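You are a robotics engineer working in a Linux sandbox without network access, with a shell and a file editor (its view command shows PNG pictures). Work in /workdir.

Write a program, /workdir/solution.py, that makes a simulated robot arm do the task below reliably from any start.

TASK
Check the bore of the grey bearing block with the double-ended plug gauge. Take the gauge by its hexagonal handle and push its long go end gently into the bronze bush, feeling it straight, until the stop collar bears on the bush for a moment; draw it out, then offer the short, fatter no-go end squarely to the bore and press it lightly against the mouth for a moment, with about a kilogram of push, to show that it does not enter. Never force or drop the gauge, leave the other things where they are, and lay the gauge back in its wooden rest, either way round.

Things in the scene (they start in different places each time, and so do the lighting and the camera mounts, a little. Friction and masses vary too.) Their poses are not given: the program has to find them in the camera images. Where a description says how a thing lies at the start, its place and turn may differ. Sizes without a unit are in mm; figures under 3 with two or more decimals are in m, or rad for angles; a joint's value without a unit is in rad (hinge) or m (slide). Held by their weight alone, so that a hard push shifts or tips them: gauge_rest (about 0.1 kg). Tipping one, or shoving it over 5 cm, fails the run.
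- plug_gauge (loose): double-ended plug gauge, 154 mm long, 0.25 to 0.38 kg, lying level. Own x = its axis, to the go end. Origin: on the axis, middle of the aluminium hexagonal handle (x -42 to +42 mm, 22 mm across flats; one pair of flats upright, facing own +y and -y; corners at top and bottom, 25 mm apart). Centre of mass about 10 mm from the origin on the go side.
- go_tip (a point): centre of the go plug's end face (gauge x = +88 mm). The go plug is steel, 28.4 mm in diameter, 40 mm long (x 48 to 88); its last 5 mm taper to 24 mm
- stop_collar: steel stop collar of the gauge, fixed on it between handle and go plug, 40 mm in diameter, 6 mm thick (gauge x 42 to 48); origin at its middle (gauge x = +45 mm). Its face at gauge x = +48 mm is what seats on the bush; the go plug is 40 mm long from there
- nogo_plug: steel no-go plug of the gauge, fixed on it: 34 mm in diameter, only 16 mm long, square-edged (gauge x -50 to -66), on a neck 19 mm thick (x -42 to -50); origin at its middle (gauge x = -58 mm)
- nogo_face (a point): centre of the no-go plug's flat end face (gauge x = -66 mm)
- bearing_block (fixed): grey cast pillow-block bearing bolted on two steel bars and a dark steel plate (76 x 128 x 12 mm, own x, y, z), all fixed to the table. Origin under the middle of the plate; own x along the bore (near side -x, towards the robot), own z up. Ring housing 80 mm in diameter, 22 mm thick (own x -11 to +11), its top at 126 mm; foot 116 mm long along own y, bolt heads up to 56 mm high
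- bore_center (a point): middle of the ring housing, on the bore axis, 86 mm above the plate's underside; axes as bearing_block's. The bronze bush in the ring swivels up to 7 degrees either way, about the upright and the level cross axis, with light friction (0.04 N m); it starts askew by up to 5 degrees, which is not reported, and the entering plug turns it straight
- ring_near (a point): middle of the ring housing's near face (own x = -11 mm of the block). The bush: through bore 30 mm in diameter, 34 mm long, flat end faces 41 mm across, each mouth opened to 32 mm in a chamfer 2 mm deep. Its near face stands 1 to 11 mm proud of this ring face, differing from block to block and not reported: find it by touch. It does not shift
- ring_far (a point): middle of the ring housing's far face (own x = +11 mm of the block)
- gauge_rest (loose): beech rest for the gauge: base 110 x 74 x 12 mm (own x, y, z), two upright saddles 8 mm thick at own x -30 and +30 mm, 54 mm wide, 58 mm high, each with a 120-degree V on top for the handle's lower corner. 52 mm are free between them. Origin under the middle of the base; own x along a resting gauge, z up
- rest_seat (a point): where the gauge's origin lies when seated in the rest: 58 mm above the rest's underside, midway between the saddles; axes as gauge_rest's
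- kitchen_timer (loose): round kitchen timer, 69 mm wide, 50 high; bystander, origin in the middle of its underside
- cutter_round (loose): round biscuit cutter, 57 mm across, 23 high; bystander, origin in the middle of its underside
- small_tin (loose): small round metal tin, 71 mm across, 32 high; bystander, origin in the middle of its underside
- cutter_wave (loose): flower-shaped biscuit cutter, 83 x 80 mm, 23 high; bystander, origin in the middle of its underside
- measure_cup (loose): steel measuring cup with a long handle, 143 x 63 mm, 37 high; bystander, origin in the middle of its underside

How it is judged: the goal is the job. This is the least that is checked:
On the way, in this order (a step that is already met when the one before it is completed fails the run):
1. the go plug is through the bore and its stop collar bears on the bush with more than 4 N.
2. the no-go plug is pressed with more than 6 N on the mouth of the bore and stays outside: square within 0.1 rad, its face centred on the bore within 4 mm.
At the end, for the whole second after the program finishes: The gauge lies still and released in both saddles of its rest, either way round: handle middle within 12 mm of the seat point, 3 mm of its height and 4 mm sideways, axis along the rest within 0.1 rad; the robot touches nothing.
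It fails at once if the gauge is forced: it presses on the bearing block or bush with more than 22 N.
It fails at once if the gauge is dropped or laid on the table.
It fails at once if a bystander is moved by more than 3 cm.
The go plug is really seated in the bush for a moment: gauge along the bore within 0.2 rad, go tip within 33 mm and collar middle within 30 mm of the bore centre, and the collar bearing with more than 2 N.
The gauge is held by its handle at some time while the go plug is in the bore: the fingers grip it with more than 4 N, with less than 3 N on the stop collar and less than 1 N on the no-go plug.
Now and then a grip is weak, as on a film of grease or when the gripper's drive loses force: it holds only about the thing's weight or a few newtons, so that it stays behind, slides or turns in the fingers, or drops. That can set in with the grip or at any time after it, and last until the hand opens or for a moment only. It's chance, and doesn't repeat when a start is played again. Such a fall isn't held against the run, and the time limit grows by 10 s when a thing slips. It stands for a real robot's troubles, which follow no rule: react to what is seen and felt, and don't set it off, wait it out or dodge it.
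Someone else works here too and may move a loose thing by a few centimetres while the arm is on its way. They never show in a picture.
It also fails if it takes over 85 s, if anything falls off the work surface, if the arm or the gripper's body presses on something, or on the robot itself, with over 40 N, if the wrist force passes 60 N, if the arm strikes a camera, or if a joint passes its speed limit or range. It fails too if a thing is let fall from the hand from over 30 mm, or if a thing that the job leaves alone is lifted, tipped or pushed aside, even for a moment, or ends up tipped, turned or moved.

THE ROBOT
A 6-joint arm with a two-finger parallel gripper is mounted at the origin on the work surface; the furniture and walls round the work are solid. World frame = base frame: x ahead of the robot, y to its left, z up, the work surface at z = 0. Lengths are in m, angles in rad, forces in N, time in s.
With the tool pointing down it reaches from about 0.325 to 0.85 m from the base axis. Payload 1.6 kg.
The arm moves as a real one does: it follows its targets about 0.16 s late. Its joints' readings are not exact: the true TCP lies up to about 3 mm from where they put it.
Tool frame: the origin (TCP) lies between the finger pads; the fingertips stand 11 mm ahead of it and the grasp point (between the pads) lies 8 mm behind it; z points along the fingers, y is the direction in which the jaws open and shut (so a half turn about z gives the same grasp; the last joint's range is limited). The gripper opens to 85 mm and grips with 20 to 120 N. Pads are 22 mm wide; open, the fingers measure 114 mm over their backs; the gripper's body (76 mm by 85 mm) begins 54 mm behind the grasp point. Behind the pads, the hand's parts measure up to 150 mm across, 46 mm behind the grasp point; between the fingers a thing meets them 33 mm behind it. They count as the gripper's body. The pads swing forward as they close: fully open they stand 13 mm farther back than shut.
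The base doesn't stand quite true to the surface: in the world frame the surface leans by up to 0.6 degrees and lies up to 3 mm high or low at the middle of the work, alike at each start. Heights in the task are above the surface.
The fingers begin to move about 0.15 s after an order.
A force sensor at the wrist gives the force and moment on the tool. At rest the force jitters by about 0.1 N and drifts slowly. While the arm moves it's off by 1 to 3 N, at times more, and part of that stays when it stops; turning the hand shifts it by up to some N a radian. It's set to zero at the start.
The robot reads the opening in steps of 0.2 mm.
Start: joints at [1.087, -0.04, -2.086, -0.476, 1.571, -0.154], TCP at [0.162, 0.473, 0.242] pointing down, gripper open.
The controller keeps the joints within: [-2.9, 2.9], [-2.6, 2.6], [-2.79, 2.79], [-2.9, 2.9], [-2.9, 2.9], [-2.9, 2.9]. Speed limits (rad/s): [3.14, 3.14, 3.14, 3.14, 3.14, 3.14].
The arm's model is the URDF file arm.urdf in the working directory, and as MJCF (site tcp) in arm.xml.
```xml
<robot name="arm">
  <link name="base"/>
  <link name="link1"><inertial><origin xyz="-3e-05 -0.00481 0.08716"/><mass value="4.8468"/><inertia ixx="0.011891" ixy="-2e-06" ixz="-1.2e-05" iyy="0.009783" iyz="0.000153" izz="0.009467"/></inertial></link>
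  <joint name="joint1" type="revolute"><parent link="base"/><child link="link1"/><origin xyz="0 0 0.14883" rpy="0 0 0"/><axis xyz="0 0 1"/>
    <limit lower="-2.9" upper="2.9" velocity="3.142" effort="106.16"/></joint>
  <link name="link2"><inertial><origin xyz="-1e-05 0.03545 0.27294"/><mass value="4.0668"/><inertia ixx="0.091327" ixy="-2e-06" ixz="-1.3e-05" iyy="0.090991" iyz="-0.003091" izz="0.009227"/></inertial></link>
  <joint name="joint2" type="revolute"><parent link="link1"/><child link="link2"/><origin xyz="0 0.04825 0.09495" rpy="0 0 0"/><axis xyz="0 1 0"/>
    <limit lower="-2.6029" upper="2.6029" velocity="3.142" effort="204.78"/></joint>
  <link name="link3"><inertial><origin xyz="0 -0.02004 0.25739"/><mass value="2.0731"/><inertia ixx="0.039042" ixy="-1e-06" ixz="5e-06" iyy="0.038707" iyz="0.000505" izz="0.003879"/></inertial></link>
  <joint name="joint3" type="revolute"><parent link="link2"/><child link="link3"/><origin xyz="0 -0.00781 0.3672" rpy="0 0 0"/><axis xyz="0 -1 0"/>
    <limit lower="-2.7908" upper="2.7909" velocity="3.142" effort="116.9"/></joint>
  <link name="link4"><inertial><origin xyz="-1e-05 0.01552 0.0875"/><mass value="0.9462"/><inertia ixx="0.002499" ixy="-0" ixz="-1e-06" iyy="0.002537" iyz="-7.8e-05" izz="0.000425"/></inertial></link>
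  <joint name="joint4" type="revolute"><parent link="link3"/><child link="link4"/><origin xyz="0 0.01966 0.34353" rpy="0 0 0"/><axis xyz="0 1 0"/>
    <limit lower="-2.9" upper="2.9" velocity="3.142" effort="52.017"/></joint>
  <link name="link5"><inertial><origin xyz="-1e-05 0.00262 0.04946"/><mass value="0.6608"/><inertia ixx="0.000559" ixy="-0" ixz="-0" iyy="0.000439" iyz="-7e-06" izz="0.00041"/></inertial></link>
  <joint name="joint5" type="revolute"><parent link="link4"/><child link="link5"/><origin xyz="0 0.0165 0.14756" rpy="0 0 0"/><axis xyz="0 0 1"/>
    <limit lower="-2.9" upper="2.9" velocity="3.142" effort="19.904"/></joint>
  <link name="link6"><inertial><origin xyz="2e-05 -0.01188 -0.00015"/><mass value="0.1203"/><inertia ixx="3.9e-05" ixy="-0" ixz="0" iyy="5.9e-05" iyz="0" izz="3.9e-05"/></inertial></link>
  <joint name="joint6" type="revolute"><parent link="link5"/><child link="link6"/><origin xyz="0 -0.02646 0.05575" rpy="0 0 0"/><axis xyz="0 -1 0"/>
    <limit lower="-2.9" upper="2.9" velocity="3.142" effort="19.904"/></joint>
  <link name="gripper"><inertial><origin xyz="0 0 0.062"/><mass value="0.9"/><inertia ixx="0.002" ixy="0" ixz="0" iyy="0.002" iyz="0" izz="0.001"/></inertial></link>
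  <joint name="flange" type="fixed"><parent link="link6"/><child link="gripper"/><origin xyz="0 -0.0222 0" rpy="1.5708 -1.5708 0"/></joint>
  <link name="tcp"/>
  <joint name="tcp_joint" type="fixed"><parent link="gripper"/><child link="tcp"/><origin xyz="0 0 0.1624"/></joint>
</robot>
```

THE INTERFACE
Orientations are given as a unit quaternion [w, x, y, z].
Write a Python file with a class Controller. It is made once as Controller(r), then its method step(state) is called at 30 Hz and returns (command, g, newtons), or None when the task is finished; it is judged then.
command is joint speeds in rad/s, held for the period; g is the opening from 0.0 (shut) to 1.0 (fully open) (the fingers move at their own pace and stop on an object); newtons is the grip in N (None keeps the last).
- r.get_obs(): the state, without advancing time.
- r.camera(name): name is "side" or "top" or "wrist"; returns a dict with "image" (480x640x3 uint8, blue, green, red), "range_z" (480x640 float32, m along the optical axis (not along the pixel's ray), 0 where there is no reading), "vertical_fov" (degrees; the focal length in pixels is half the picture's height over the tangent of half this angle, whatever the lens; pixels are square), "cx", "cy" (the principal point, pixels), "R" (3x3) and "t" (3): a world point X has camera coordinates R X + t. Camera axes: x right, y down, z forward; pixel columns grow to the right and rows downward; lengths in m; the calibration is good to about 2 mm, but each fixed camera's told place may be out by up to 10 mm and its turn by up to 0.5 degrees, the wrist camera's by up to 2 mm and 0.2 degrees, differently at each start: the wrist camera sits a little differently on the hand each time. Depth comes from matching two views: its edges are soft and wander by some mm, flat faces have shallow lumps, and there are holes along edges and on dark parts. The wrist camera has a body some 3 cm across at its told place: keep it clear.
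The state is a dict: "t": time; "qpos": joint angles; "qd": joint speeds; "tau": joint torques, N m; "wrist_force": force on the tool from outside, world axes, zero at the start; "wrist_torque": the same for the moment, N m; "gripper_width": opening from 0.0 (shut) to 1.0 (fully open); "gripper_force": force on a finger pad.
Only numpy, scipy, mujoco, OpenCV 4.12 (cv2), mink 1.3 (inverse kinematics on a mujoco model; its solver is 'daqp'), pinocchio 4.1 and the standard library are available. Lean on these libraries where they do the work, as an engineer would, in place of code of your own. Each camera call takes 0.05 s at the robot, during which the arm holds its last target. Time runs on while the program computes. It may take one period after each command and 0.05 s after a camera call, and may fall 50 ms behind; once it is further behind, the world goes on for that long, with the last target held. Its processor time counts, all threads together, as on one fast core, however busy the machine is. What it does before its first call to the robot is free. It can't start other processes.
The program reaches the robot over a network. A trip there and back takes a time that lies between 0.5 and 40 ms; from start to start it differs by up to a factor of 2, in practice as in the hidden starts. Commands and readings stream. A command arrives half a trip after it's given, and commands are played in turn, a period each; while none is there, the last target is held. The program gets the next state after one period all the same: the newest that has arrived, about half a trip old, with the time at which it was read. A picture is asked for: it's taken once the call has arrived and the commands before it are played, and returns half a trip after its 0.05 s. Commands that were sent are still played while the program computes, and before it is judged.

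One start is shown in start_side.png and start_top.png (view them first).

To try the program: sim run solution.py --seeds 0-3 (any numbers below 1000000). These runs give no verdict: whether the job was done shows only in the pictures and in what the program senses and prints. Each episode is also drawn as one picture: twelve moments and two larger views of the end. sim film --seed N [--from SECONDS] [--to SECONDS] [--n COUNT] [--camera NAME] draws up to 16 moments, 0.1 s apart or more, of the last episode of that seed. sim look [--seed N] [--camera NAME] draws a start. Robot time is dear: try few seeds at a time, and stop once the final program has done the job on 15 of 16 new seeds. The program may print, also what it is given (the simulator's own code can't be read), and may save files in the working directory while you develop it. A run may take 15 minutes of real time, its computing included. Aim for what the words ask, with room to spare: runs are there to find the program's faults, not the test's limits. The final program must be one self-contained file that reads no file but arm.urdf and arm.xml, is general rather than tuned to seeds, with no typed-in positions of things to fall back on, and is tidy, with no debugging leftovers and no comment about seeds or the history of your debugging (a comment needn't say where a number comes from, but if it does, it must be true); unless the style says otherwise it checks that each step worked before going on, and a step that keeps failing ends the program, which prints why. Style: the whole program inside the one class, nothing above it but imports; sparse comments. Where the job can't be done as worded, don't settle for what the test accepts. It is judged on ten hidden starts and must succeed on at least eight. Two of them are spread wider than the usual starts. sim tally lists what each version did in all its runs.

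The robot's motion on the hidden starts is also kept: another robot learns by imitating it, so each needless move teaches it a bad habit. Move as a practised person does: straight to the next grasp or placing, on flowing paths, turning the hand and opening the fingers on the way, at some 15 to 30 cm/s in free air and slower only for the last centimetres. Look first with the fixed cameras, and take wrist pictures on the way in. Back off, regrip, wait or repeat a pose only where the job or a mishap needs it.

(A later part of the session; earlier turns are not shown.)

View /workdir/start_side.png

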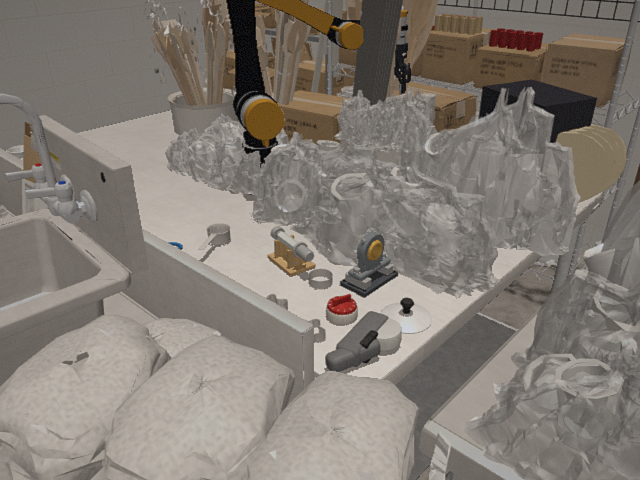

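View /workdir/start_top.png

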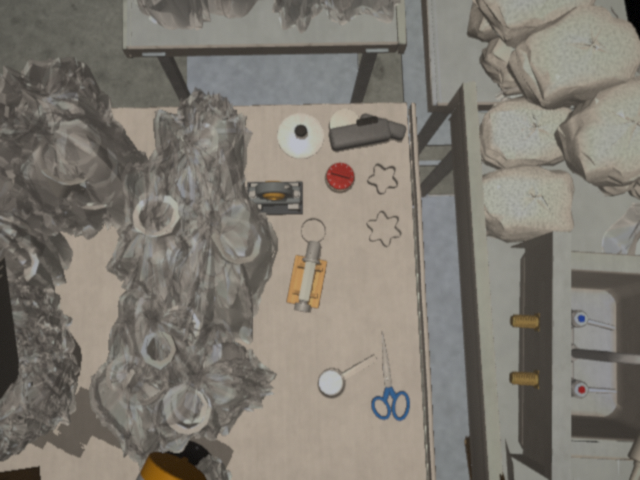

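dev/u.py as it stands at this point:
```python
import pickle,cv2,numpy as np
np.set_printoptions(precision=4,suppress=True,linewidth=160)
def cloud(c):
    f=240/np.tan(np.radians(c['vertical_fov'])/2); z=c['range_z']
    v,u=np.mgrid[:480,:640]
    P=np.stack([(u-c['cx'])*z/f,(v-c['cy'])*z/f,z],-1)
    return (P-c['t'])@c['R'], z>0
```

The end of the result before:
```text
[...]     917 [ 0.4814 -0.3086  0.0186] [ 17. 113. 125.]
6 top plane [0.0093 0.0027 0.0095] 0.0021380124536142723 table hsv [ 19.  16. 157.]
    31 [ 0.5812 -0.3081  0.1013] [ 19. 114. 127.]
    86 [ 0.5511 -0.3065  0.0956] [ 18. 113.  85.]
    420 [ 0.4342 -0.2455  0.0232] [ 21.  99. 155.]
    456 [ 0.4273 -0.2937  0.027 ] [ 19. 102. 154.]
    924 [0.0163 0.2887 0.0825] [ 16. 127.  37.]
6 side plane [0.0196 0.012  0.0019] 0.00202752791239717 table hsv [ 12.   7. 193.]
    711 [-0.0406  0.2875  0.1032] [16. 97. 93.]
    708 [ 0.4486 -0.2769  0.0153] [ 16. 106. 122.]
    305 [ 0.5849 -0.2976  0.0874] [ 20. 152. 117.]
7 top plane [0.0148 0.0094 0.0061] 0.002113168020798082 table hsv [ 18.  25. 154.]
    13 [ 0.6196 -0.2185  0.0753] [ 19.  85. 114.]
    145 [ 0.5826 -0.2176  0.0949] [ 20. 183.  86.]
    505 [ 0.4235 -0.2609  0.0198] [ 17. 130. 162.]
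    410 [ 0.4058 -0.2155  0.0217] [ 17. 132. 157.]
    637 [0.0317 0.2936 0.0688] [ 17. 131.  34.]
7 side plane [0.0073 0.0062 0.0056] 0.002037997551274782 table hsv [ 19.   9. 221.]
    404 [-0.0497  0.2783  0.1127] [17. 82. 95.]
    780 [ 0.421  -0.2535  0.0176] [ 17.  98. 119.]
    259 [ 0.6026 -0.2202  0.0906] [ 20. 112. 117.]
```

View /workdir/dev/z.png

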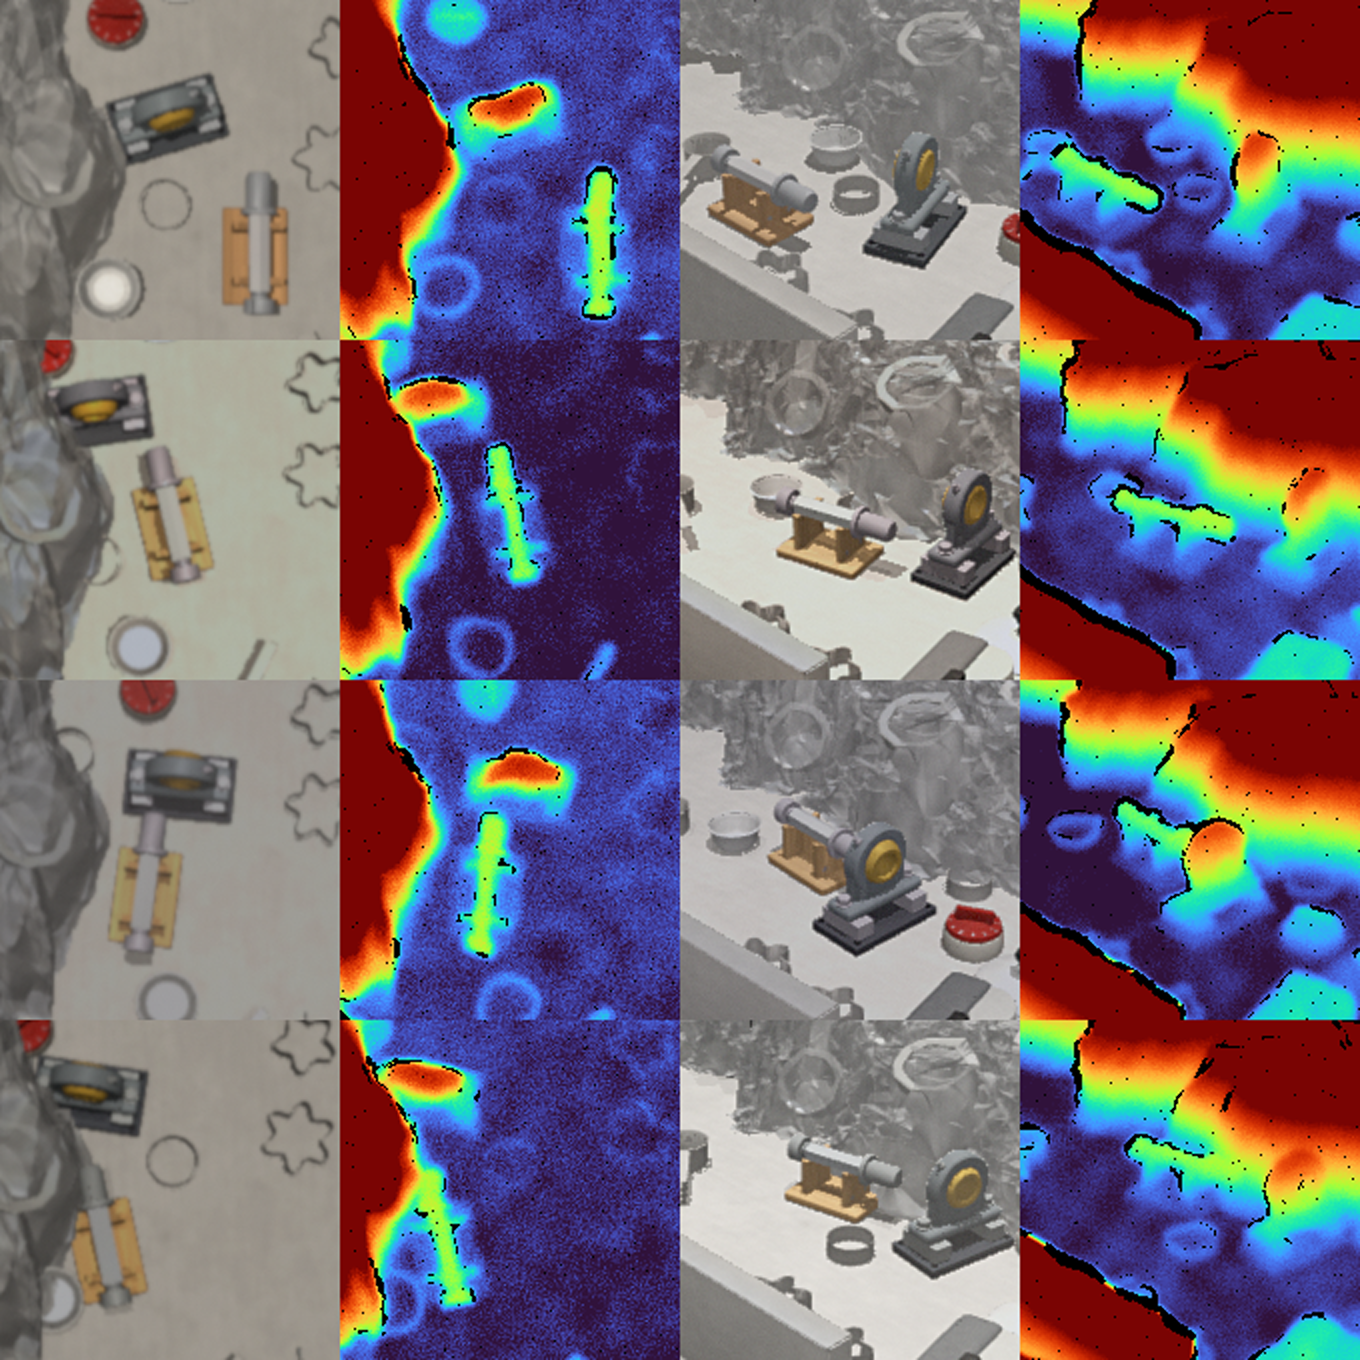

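```bash
cd /workdir/dev; cat > probe2.py <<'E'
import pickle, os, cv2, mink, mujoco, numpy as np
from scipy.spatial.transform import Rotation as Rot
class Controller:
    def __init__(s, r):
        s.r=r; s.m=mujoco.MjModel.from_xml_path('arm.xml'); s.cfg=mink.Configuration(s.m)
        s.task=mink.FrameTask('tcp','site',1.,.3); s.g=s.job(); s.log=[]; s.pics=[]
    def step(s, st):
        s.st=st; c=next(s.g,None); s.log.append((st,s.cfg.q.copy()))
        if np.linalg.norm(st['wrist_force'])>12: print('force',st); c=None
        if c is None: pickle.dump((s.log,s.pics),open('/workdir/dev/w_%d.pkl'%os.getpid(),'wb')); print(os.getpid())
        return c
    def cloud(s,c):
        f=240/np.tan(np.radians(c['vertical_fov'])/2); z=c['range_z']; v,u=np.mgrid[:480,:640]
        return (np.stack([(u-c['cx'])*z/f,(v-c['cy'])*z/f,z],-1)-c['t'])@c['R'], z>0
    def go(s,x,T,snap=()):
        a=s.x.copy(); x=np.array(x); n=int(T*30)
        for i in range(1,n+1):
            u=i/n; s.x=a+(x-a)*u**3*(10-15*u+6*u*u)
            R=Rot.from_euler('xz',[np.pi,s.x[3]]).as_matrix(); q=s.cfg.q.copy()
            s.task.set_target(mink.SE3.from_rotation_and_translation(mink.SO3.from_matrix(R),s.x[:3]))
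            for _ in range(2): s.cfg.integrate_inplace(mink.solve_ik(s.cfg,[s.task],1.,'daqp',1e-8),1.)
            if i in snap: s.snap()
            yield (s.cfg.q-q)*30,.7,None
    def snap(s): s.pics.append((s.r.camera('wrist'),s.st,s.r.get_obs()))
    def job(s):
        s.cfg.update(s.st['qpos']); T=s.cfg.get_transform_frame_to_world('tcp','site').as_matrix(); print(T)
        s.x=np.r_[T[:3,3],np.arctan2(T[1,0],T[0,0])]
        c=s.r.camera('side');P,ok=s.cloud(c);hsv=cv2.cvtColor(c['image'],cv2.COLOR_BGR2HSV)
        m=ok&(hsv[...,0]>8)&(hsv[...,0]<32)&(hsv[...,1]>75)&(P[...,2]<.13)&(P[...,2]>-.02)&(P[...,0]>.25)&(P[...,0]<.8)&(P[...,1]<0)&(P[...,1]>-.5)
        a=np.median(P[m&(P[...,2]<.04)],0); b=np.median(P[m&(P[...,2]>.07)],0)-[.012,0,0]; print(a,b)
        h=s.x[3]-1.24
        yield from s.go([.18,.46,.33,s.x[3]],1.2)
        yield from s.go([.42,.15,.33,h+.8],2.5)
        yield from s.go([a[0],a[1],.29,h],2.5); yield from s.go(s.x,.4); s.snap()
        yield from s.go([a[0],a[1],.15,h],1.2,(18,)); yield from s.go(s.x,.4); s.snap()
        yield from s.go([b[0]-.1,b[1],.16,h],1.2,(18,)); yield from s.go(s.x,.4); s.snap()
        yield from s.go([b[0]-.11,b[1],.11,h],1); yield from s.go(s.x,.4); s.snap()
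        yield from s.go([a[0],a[1],.22,h],1)
        yield from s.go([a[0],a[1],.22,h-np.pi],2.5); yield from s.go(s.x,.4); s.snap()
        yield from s.go([a[0],a[1],.12,h-np.pi],1); yield from s.go(s.x,.4); s.snap()
        yield from s.go([b[0]-.11,b[1],.11,h-np.pi],1); yield from s.go(s.x,.4); s.snap()
E
cd ..; sim run dev/probe2.py --seeds 6-7
```

```text
seed 6: ran (19.81 s)
  peaks (forces smoothed over 0.04 s; joint_speed as a share of its limit): {'wrist_N': 9.41, 'joint_speed': 0.75}
  printed:
    [[ 3.24952827e-01  9.45727876e-01 -2.10819437e-03  1.61847004e-01]
     [ 9.45718661e-01 -3.24959070e-01 -4.22114052e-03  4.71633331e-01]
     [-4.67712714e-03 -6.22087213e-04 -9.99988869e-01  2.40608339e-01]
     [ 0.00000000e+00  0.00000000e+00  0.00000000e+00  1.00000000e+00]]
    [ 0.44883592 -0.27725099  0.01423718] [ 0.57277887 -0.29702635  0.08921255]
    1150
seed 7: ran (19.82 s)
  peaks (forces smoothed over 0.04 s; joint_speed as a share of its limit): {'wrist_N': 9.43, 'joint_speed': 0.75}
  printed:
    [[ 3.24941255e-01  9.45731837e-01 -2.11519147e-03  1.61845206e-01]
     [ 9.45722643e-01 -3.24947529e-01 -4.21741008e-03  4.71635390e-01]
     [-4.67586522e-03 -6.29973941e-04 -9.99988870e-01  2.40606259e-01]
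     [ 0.00000000e+00  0.00000000e+00  0.00000000e+00  1.00000000e+00]]
    [ 0.42040825 -0.25355902  0.01655278] [ 0.59053321 -0.22024405  0.09118161]
    1149
seed 6 drawn, picture: /workdir/pics/film_10_6.png
seed 7 drawn, picture: /workdir/pics/film_10_7.png
2 run
```

```bash
cd /workdir/dev; mv w_1150.pkl w6.pkl; mv w_1149.pkl w7.pkl; cat >> u.py <<'E'
import mujoco
M=mujoco.MjModel.from_xml_path('/workdir/arm.xml');DD=mujoco.MjData(M)
def fk(q):
    DD.qpos[:]=q;mujoco.mj_kinematics(M,DD);T=np.eye(4);T[:3,3]=DD.site_xpos[0];T[:3,:3]=DD.site_xmat[0].reshape(3,3);return T
def plot(t,series,fn,W=1500,H=220):
    out=[];t=np.array(t)
    for name,Y in series:
        Y=np.array(Y,float).reshape(len(t),-1);im=np.full((H,W,3),255,np.uint8);lo,hi=Y.min(),Y.max()+1e-9
        X=lambda t:(50+(t-t0)/(t1-t0)*(W-60));t0,t1=t[0],t[-1]
        for g in np.linspace(lo,hi,5):
            y=int(H-15-(g-lo)/(hi-lo)*(H-30));cv2.line(im,(50,y),(W,y),(220,)*3);cv2.putText(im,'%.3g'%g,(0,y+4),0,.4,(0,0,0))
        for g in range(int(t0)+1,int(t1)+1):
            cv2.line(im,(int(X(g)),0),(int(X(g)),H),(220,)*3);cv2.putText(im,str(g),(int(X(g)),H-2),0,.4,(0,0,0))
        for j in range(Y.shape[1]):
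            cv2.polylines(im,[np.c_[X(t),H-15-(Y[:,j]-lo)/(hi-lo)*(H-30)].astype(np.int32)],False,[(0,0,255),(0,160,0),(255,0,0),(0,0,0),(200,0,200),(0,160,200)][j],1,cv2.LINE_AA)
        cv2.putText(im,name,(60,12),0,.5,(0,0,0));out.append(im)
    cv2.imwrite(fn,np.vstack(out))
E
cat > w.py <<'E'
from u import *
ims=[]
for n in '67':
  log,pics=pickle.load(open(f'w{n}.pkl','rb'))
  for c,a,b in pics:
    C=np.eye(4);C[:3,:3]=c['R'].T;C[:3,3]=-c['R'].T@c['t']
    print(round(a['t'],3),round(b['t'],3),(np.linalg.inv(fk(a['qpos']))@C)[:3,3],(np.linalg.inv(fk(b['qpos']))@C)[:3,3])
  print((np.linalg.inv(fk(b['qpos']))@C))
  ims+=[np.hstack([pics[i][0]['image'] for i in k]) for k in ((0,1,4),(5,6,8))]
cv2.imwrite('z.png',np.vstack(ims))
t=[l[0]['t'] for l in log]
plot(t,[('F',[l[0]['wrist_force'] for l in log]),('M',[l[0]['wrist_torque'] for l in log]),('p',[fk(l[0]['qpos'])[:3,3] for l in log]),('qd',[l[0]['qd'] for l in log]),('err',[(fk(l[1])-fk(l[0]['qpos']))[:3,3] for l in log])],'p.png')
E
python w.py
```

View /workdir/dev/z.png

View /workdir/dev/p.png

```text
6.658 6.725 [ 0.0656  0.0231 -0.1326] [ 0.0657  0.0229 -0.1327]
7.292 7.35 [ 0.0656  0.0231 -0.1312] [ 0.0656  0.0231 -0.1419]
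8.383 8.442 [ 0.0656  0.0231 -0.1326] [ 0.0656  0.0231 -0.1327]
9.008 9.067 [ 0.0658  0.0233 -0.1328] [ 0.064   0.0218 -0.1319]
10.1 10.167 [ 0.0656  0.0231 -0.1326] [ 0.0655  0.0231 -0.1326]
11.567 11.633 [ 0.0656  0.0231 -0.1326] [ 0.0656  0.0231 -0.1327]
15.533 15.592 [ 0.0656  0.0231 -0.1326] [ 0.0656  0.0231 -0.1326]
16.992 17.05 [ 0.0656  0.0231 -0.1326] [ 0.0656  0.0231 -0.1327]
18.45 18.508 [ 0.0656  0.0231 -0.1326] [ 0.0656  0.0231 -0.1326]
[[ 0.0014 -0.9654 -0.2609  0.0656]
 [ 1.      0.0014  0.0001  0.0231]
 [ 0.0003 -0.2609  0.9654 -0.1326]
 [ 0.      0.      0.      1.    ]]
6.658 6.725 [ 0.0656  0.023  -0.1326] [ 0.0655  0.0232 -0.1325]
7.292 7.358 [ 0.0656  0.0231 -0.1312] [ 0.0656  0.0231 -0.1435]
8.392 8.458 [ 0.0656  0.0231 -0.1326] [ 0.0656  0.0231 -0.1327]
9.025 9.092 [ 0.0663  0.0227 -0.1328] [ 0.06    0.026  -0.1318]
10.125 10.183 [ 0.0656  0.0231 -0.1326] [ 0.0656  0.0231 -0.1326]
11.583 11.642 [ 0.0656  0.0231 -0.1326] [ 0.0656  0.0231 -0.1327]
15.542 15.6 [ 0.0656  0.0231 -0.1326] [ 0.0656  0.0231 -0.1326]
17.0 17.058 [ 0.0656  0.0231 -0.1326] [ 0.0656  0.0231 -0.1327]
18.458 18.517 [ 0.0656  0.0231 -0.1326] [ 0.0656  0.0231 -0.1327]
[[ 0.0014 -0.9653 -0.261   0.0656]
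 [ 1.      0.0014  0.0001  0.0231]
 [ 0.0002 -0.261   0.9653 -0.1327]
 [ 0.      0.      0.      1.    ]]
```

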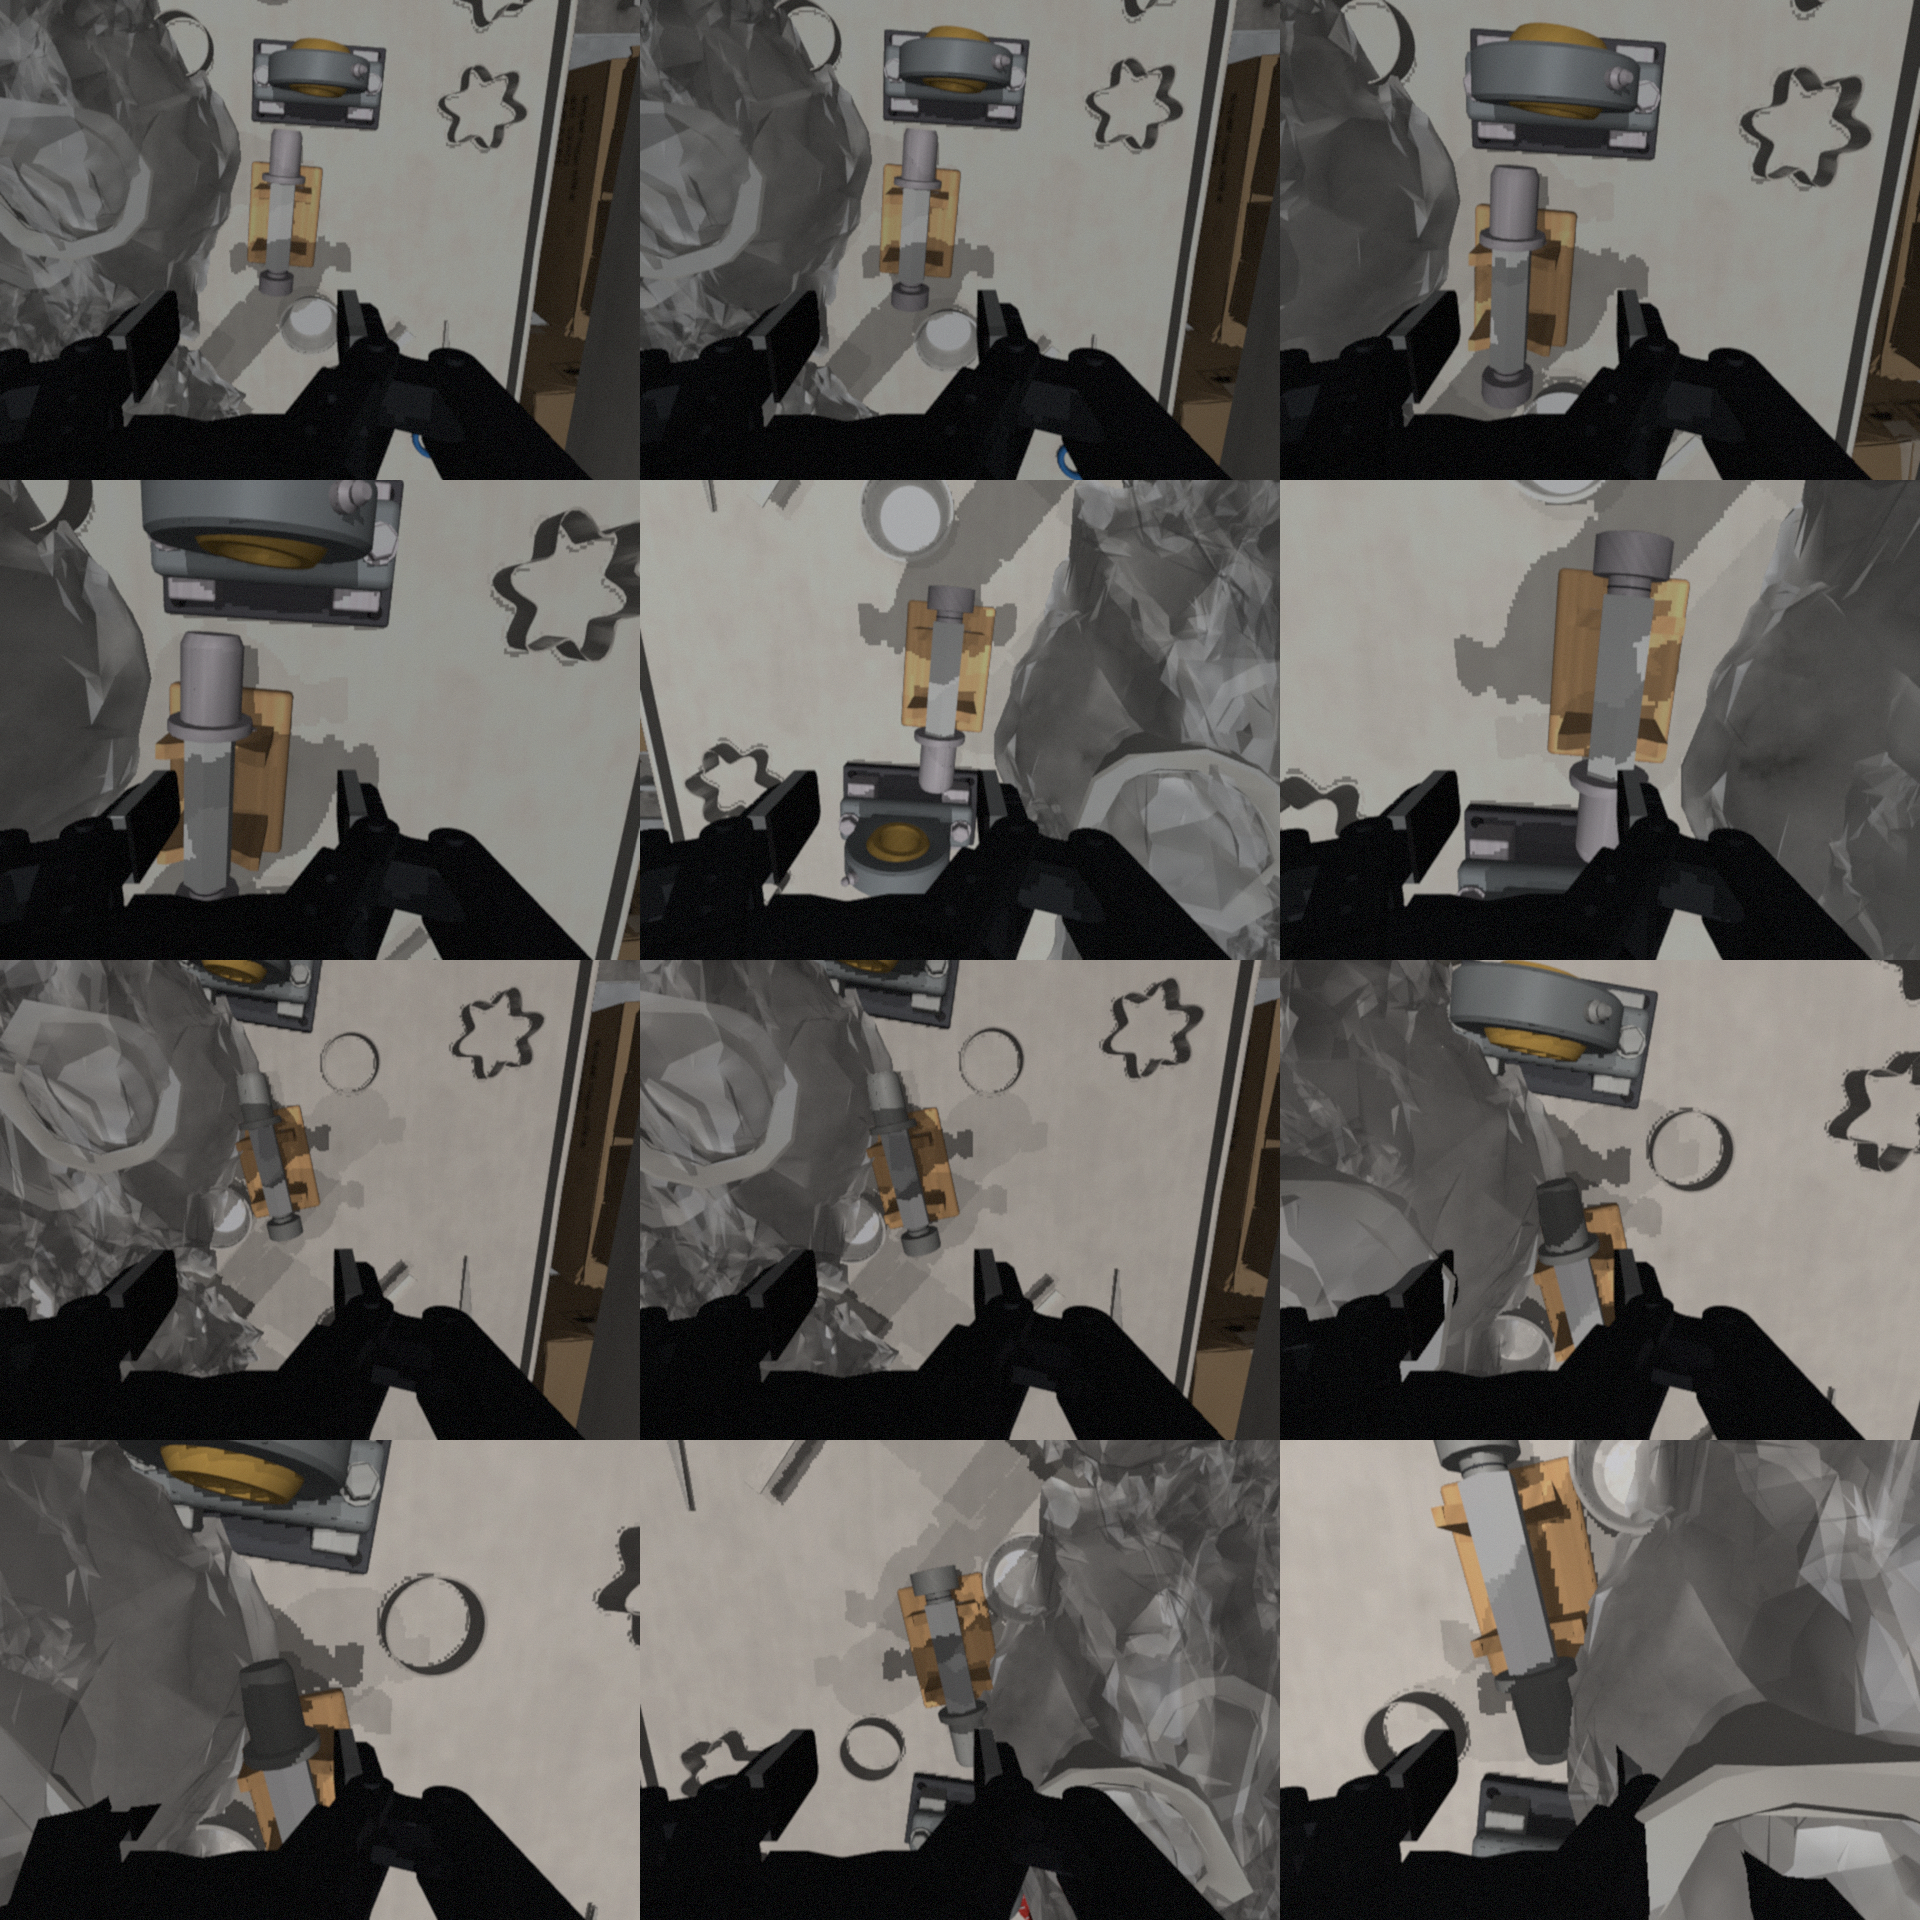

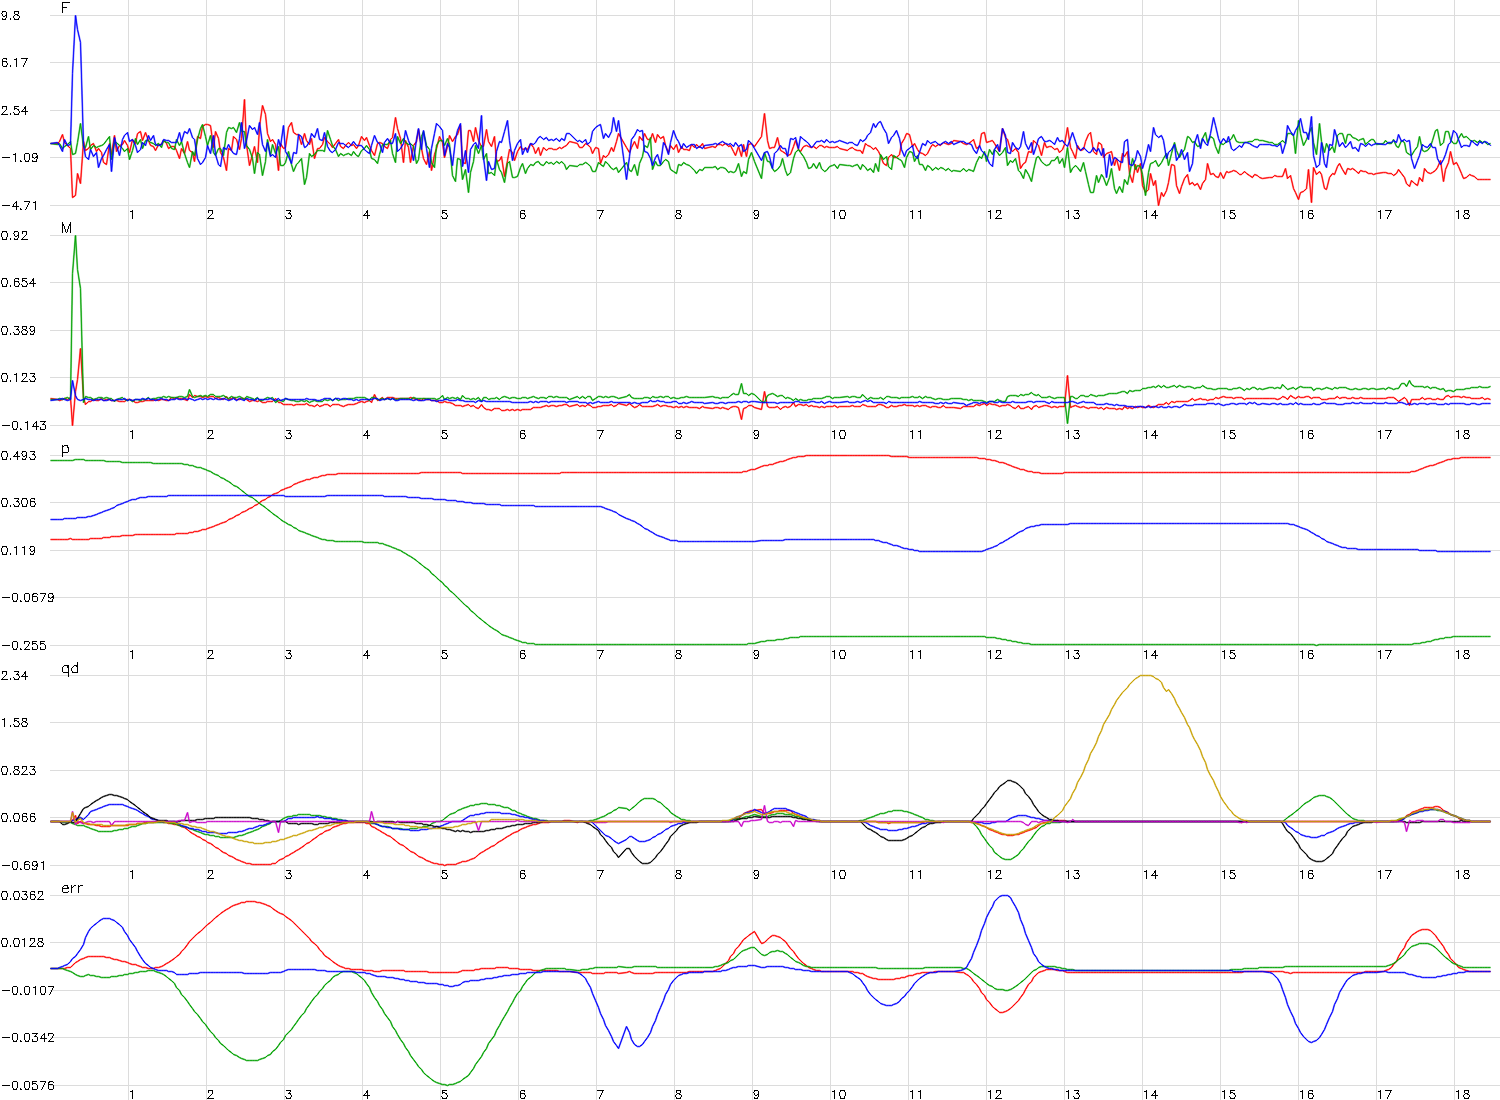

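```bash
cd /workdir/dev; cat > w2.py <<'E'
from u import *
ims=[]
for n,ks in (('6',(2,4,5)),('7',(2,4,5))):
  log,pics=pickle.load(open(f'w{n}.pkl','rb'));r1=[];r2=[]
  for k in ks:
    c=pics[k][0];P,ok=cloud(c)
    h=cv2.applyColorMap(np.clip((P[...,2]+.01)/.15*255,0,255).astype(np.uint8),cv2.COLORMAP_TURBO);h[~ok]=0
    e=cv2.Canny(c['image'],40,90);h[e>0]=255
    r1.append(h)
  ims+=[np.hstack(r1)]
  for c,_,_ in pics:
    P,ok=cloud(c);k=ok&(abs(P[...,2])<.01)&(P[...,1]>-.5)
    Q=P[k];A=np.c_[Q[:,:2]-[.5,-.3],np.ones(len(Q))];w=np.ones(len(Q),bool)
    for _ in range(8):
      p=np.linalg.lstsq(A[w],Q[w,2],rcond=None)[0];e=Q[:,2]-A@p;w=abs(e)<.002
    print(n,p,e[w].std())
  for t in (0,6.6,8.3,10.1,11.5,15.5,17,18.4):
    l=min(log,key=lambda l:abs(l[0]['t']-t));print(t,l[1]-l[0]['qpos'],l[0]['tau'],l[0]['gripper_width'])
cv2.imwrite('z.png',np.vstack(ims))
E
python w2.py
```

View /workdir/dev/z.png

```text
6 [0.0046 0.0087 0.0028] 0.0008224953670470402
6 [0.0046 0.0087 0.0028] 0.0007995842160231183
6 [0.0046 0.0087 0.003 ] 0.0007108822614439534
6 [0.0046 0.0087 0.003 ] 0.0007170346924132116
6 [0.0044 0.0086 0.0031] 0.0007245037179766027
6 [0.0046 0.0086 0.0032] 0.0006879487774309966
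6 [0.0071 0.0061 0.0031] 0.0007804524602381236
6 [0.0071 0.006  0.0032] 0.0007154764318706937
6 [0.0075 0.0059 0.0032] 0.0006940432648421111
0 [-0.0001 -0.0014 -0.0044 -0.0077  0.0001 -0.0001] [  0.1403 -20.0354  16.4937  -4.265    0.0175   0.0062] 0.9988992974238876
6.6 [-0.0028  0.0002 -0.0023  0.0023  0.      0.0001] [ -1.7383 -12.5798  20.5804  -5.0372   0.3309   0.332 ] 0.7005854800936768
8.3 [-0.0011  0.0005 -0.0029  0.002  -0.0005 -0.0001] [ -1.6976 -15.1195  11.3192  -5.0523  -0.3564   0.2952] 0.7005854800936768
10.1 [-0.0009  0.0001 -0.0024  0.0022 -0.      0.    ] [  1.5012 -16.8047  17.5391  -3.1928  -0.2747   0.3112] 0.7005854800936768
11.5 [-0.0012  0.0002 -0.0025  0.0023 -0.     -0.    ] [ -1.8741 -17.5247  10.226   -5.0613  -0.0985  -0.3287] 0.7005854800936768
15.5 [-0.0011 -0.     -0.0023  0.0023 -0.      0.0002] [  1.7487 -22.7371  19.1204  -3.1616   0.0733   0.3276] 0.7005854800936768
17 [-0.0012  0.0005 -0.0027  0.0021 -0.     -0.    ] [  1.2116 -15.921   10.3208  -5.0565   0.2081   0.33  ] 0.7005854800936768
18.4 [-0.0012  0.0001 -0.0023  0.0023 -0.0001 -0.    ] [ -1.8551 -17.5275  15.6784  -5.0633   0.3252  -0.3066] 0.7005854800936768
7 [0.0037 0.0072 0.0009] 0.0008229601543566556
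7 [0.0036 0.007  0.001 ] 0.0007947251144143679
7 [0.0037 0.0071 0.0013] 0.0007152371602529152
7 [0.0035 0.007  0.0014] 0.0007149823526526758
7 [0.0033 0.0067 0.0016] 0.0007140142759073988
7 [0.0033 0.0068 0.0017] 0.000676500472544357
7 [0.0083 0.0077 0.0014] 0.0007658081913572822
7 [0.0086 0.0083 0.0018] 0.0007072211636544311
7 [0.0075 0.0101 0.0018] 0.0007146924738401024
0 [-0.     -0.0014 -0.0044 -0.0077  0.0001 -0.0001] [  0.1443 -20.0197  16.4824  -4.2517  -0.0065  -0.0193] 0.9988992974238876
6.6 [-0.0023  0.0002 -0.0023  0.0023  0.0001  0.0001] [ -1.7345 -10.0291  20.6209  -5.048    0.3474   0.3239] 0.7005854800936768
8.3 [-0.0011  0.0005 -0.003   0.0019 -0.0005 -0.0001] [ -1.691  -12.7819  11.1082  -5.0581  -0.3468   0.3138] 0.7005854800936768
10.1 [-0.001   0.0001 -0.0023  0.0023 -0.0002 -0.    ] [  1.5319 -15.5087  17.354   -3.218   -0.3433   0.3522] 0.7005854800936768
11.5 [-0.0012  0.0003 -0.0026  0.0022 -0.     -0.0001] [ -1.8343 -16.2881   9.9783  -5.0405  -0.3407  -0.3493] 0.7005854800936768
15.5 [-0.0013  0.     -0.0023  0.0023 -0.0009  0.0002] [ -1.8163 -19.6582  19.1356  -3.1306  -0.328    0.345 ] 0.7005854800936768
17 [-0.0011  0.0005 -0.0027  0.0021 -0.0001  0.0001] [ -1.8106 -13.6979   9.996   -5.055   -0.3613   0.3315] 0.7005854800936768
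18.4 [-0.001   0.0002 -0.0023  0.0027 -0.0006  0.    ] [  1.5142 -16.2782  15.3665  -3.2173  -0.3193   0.3202] 0.7005854800936768
```

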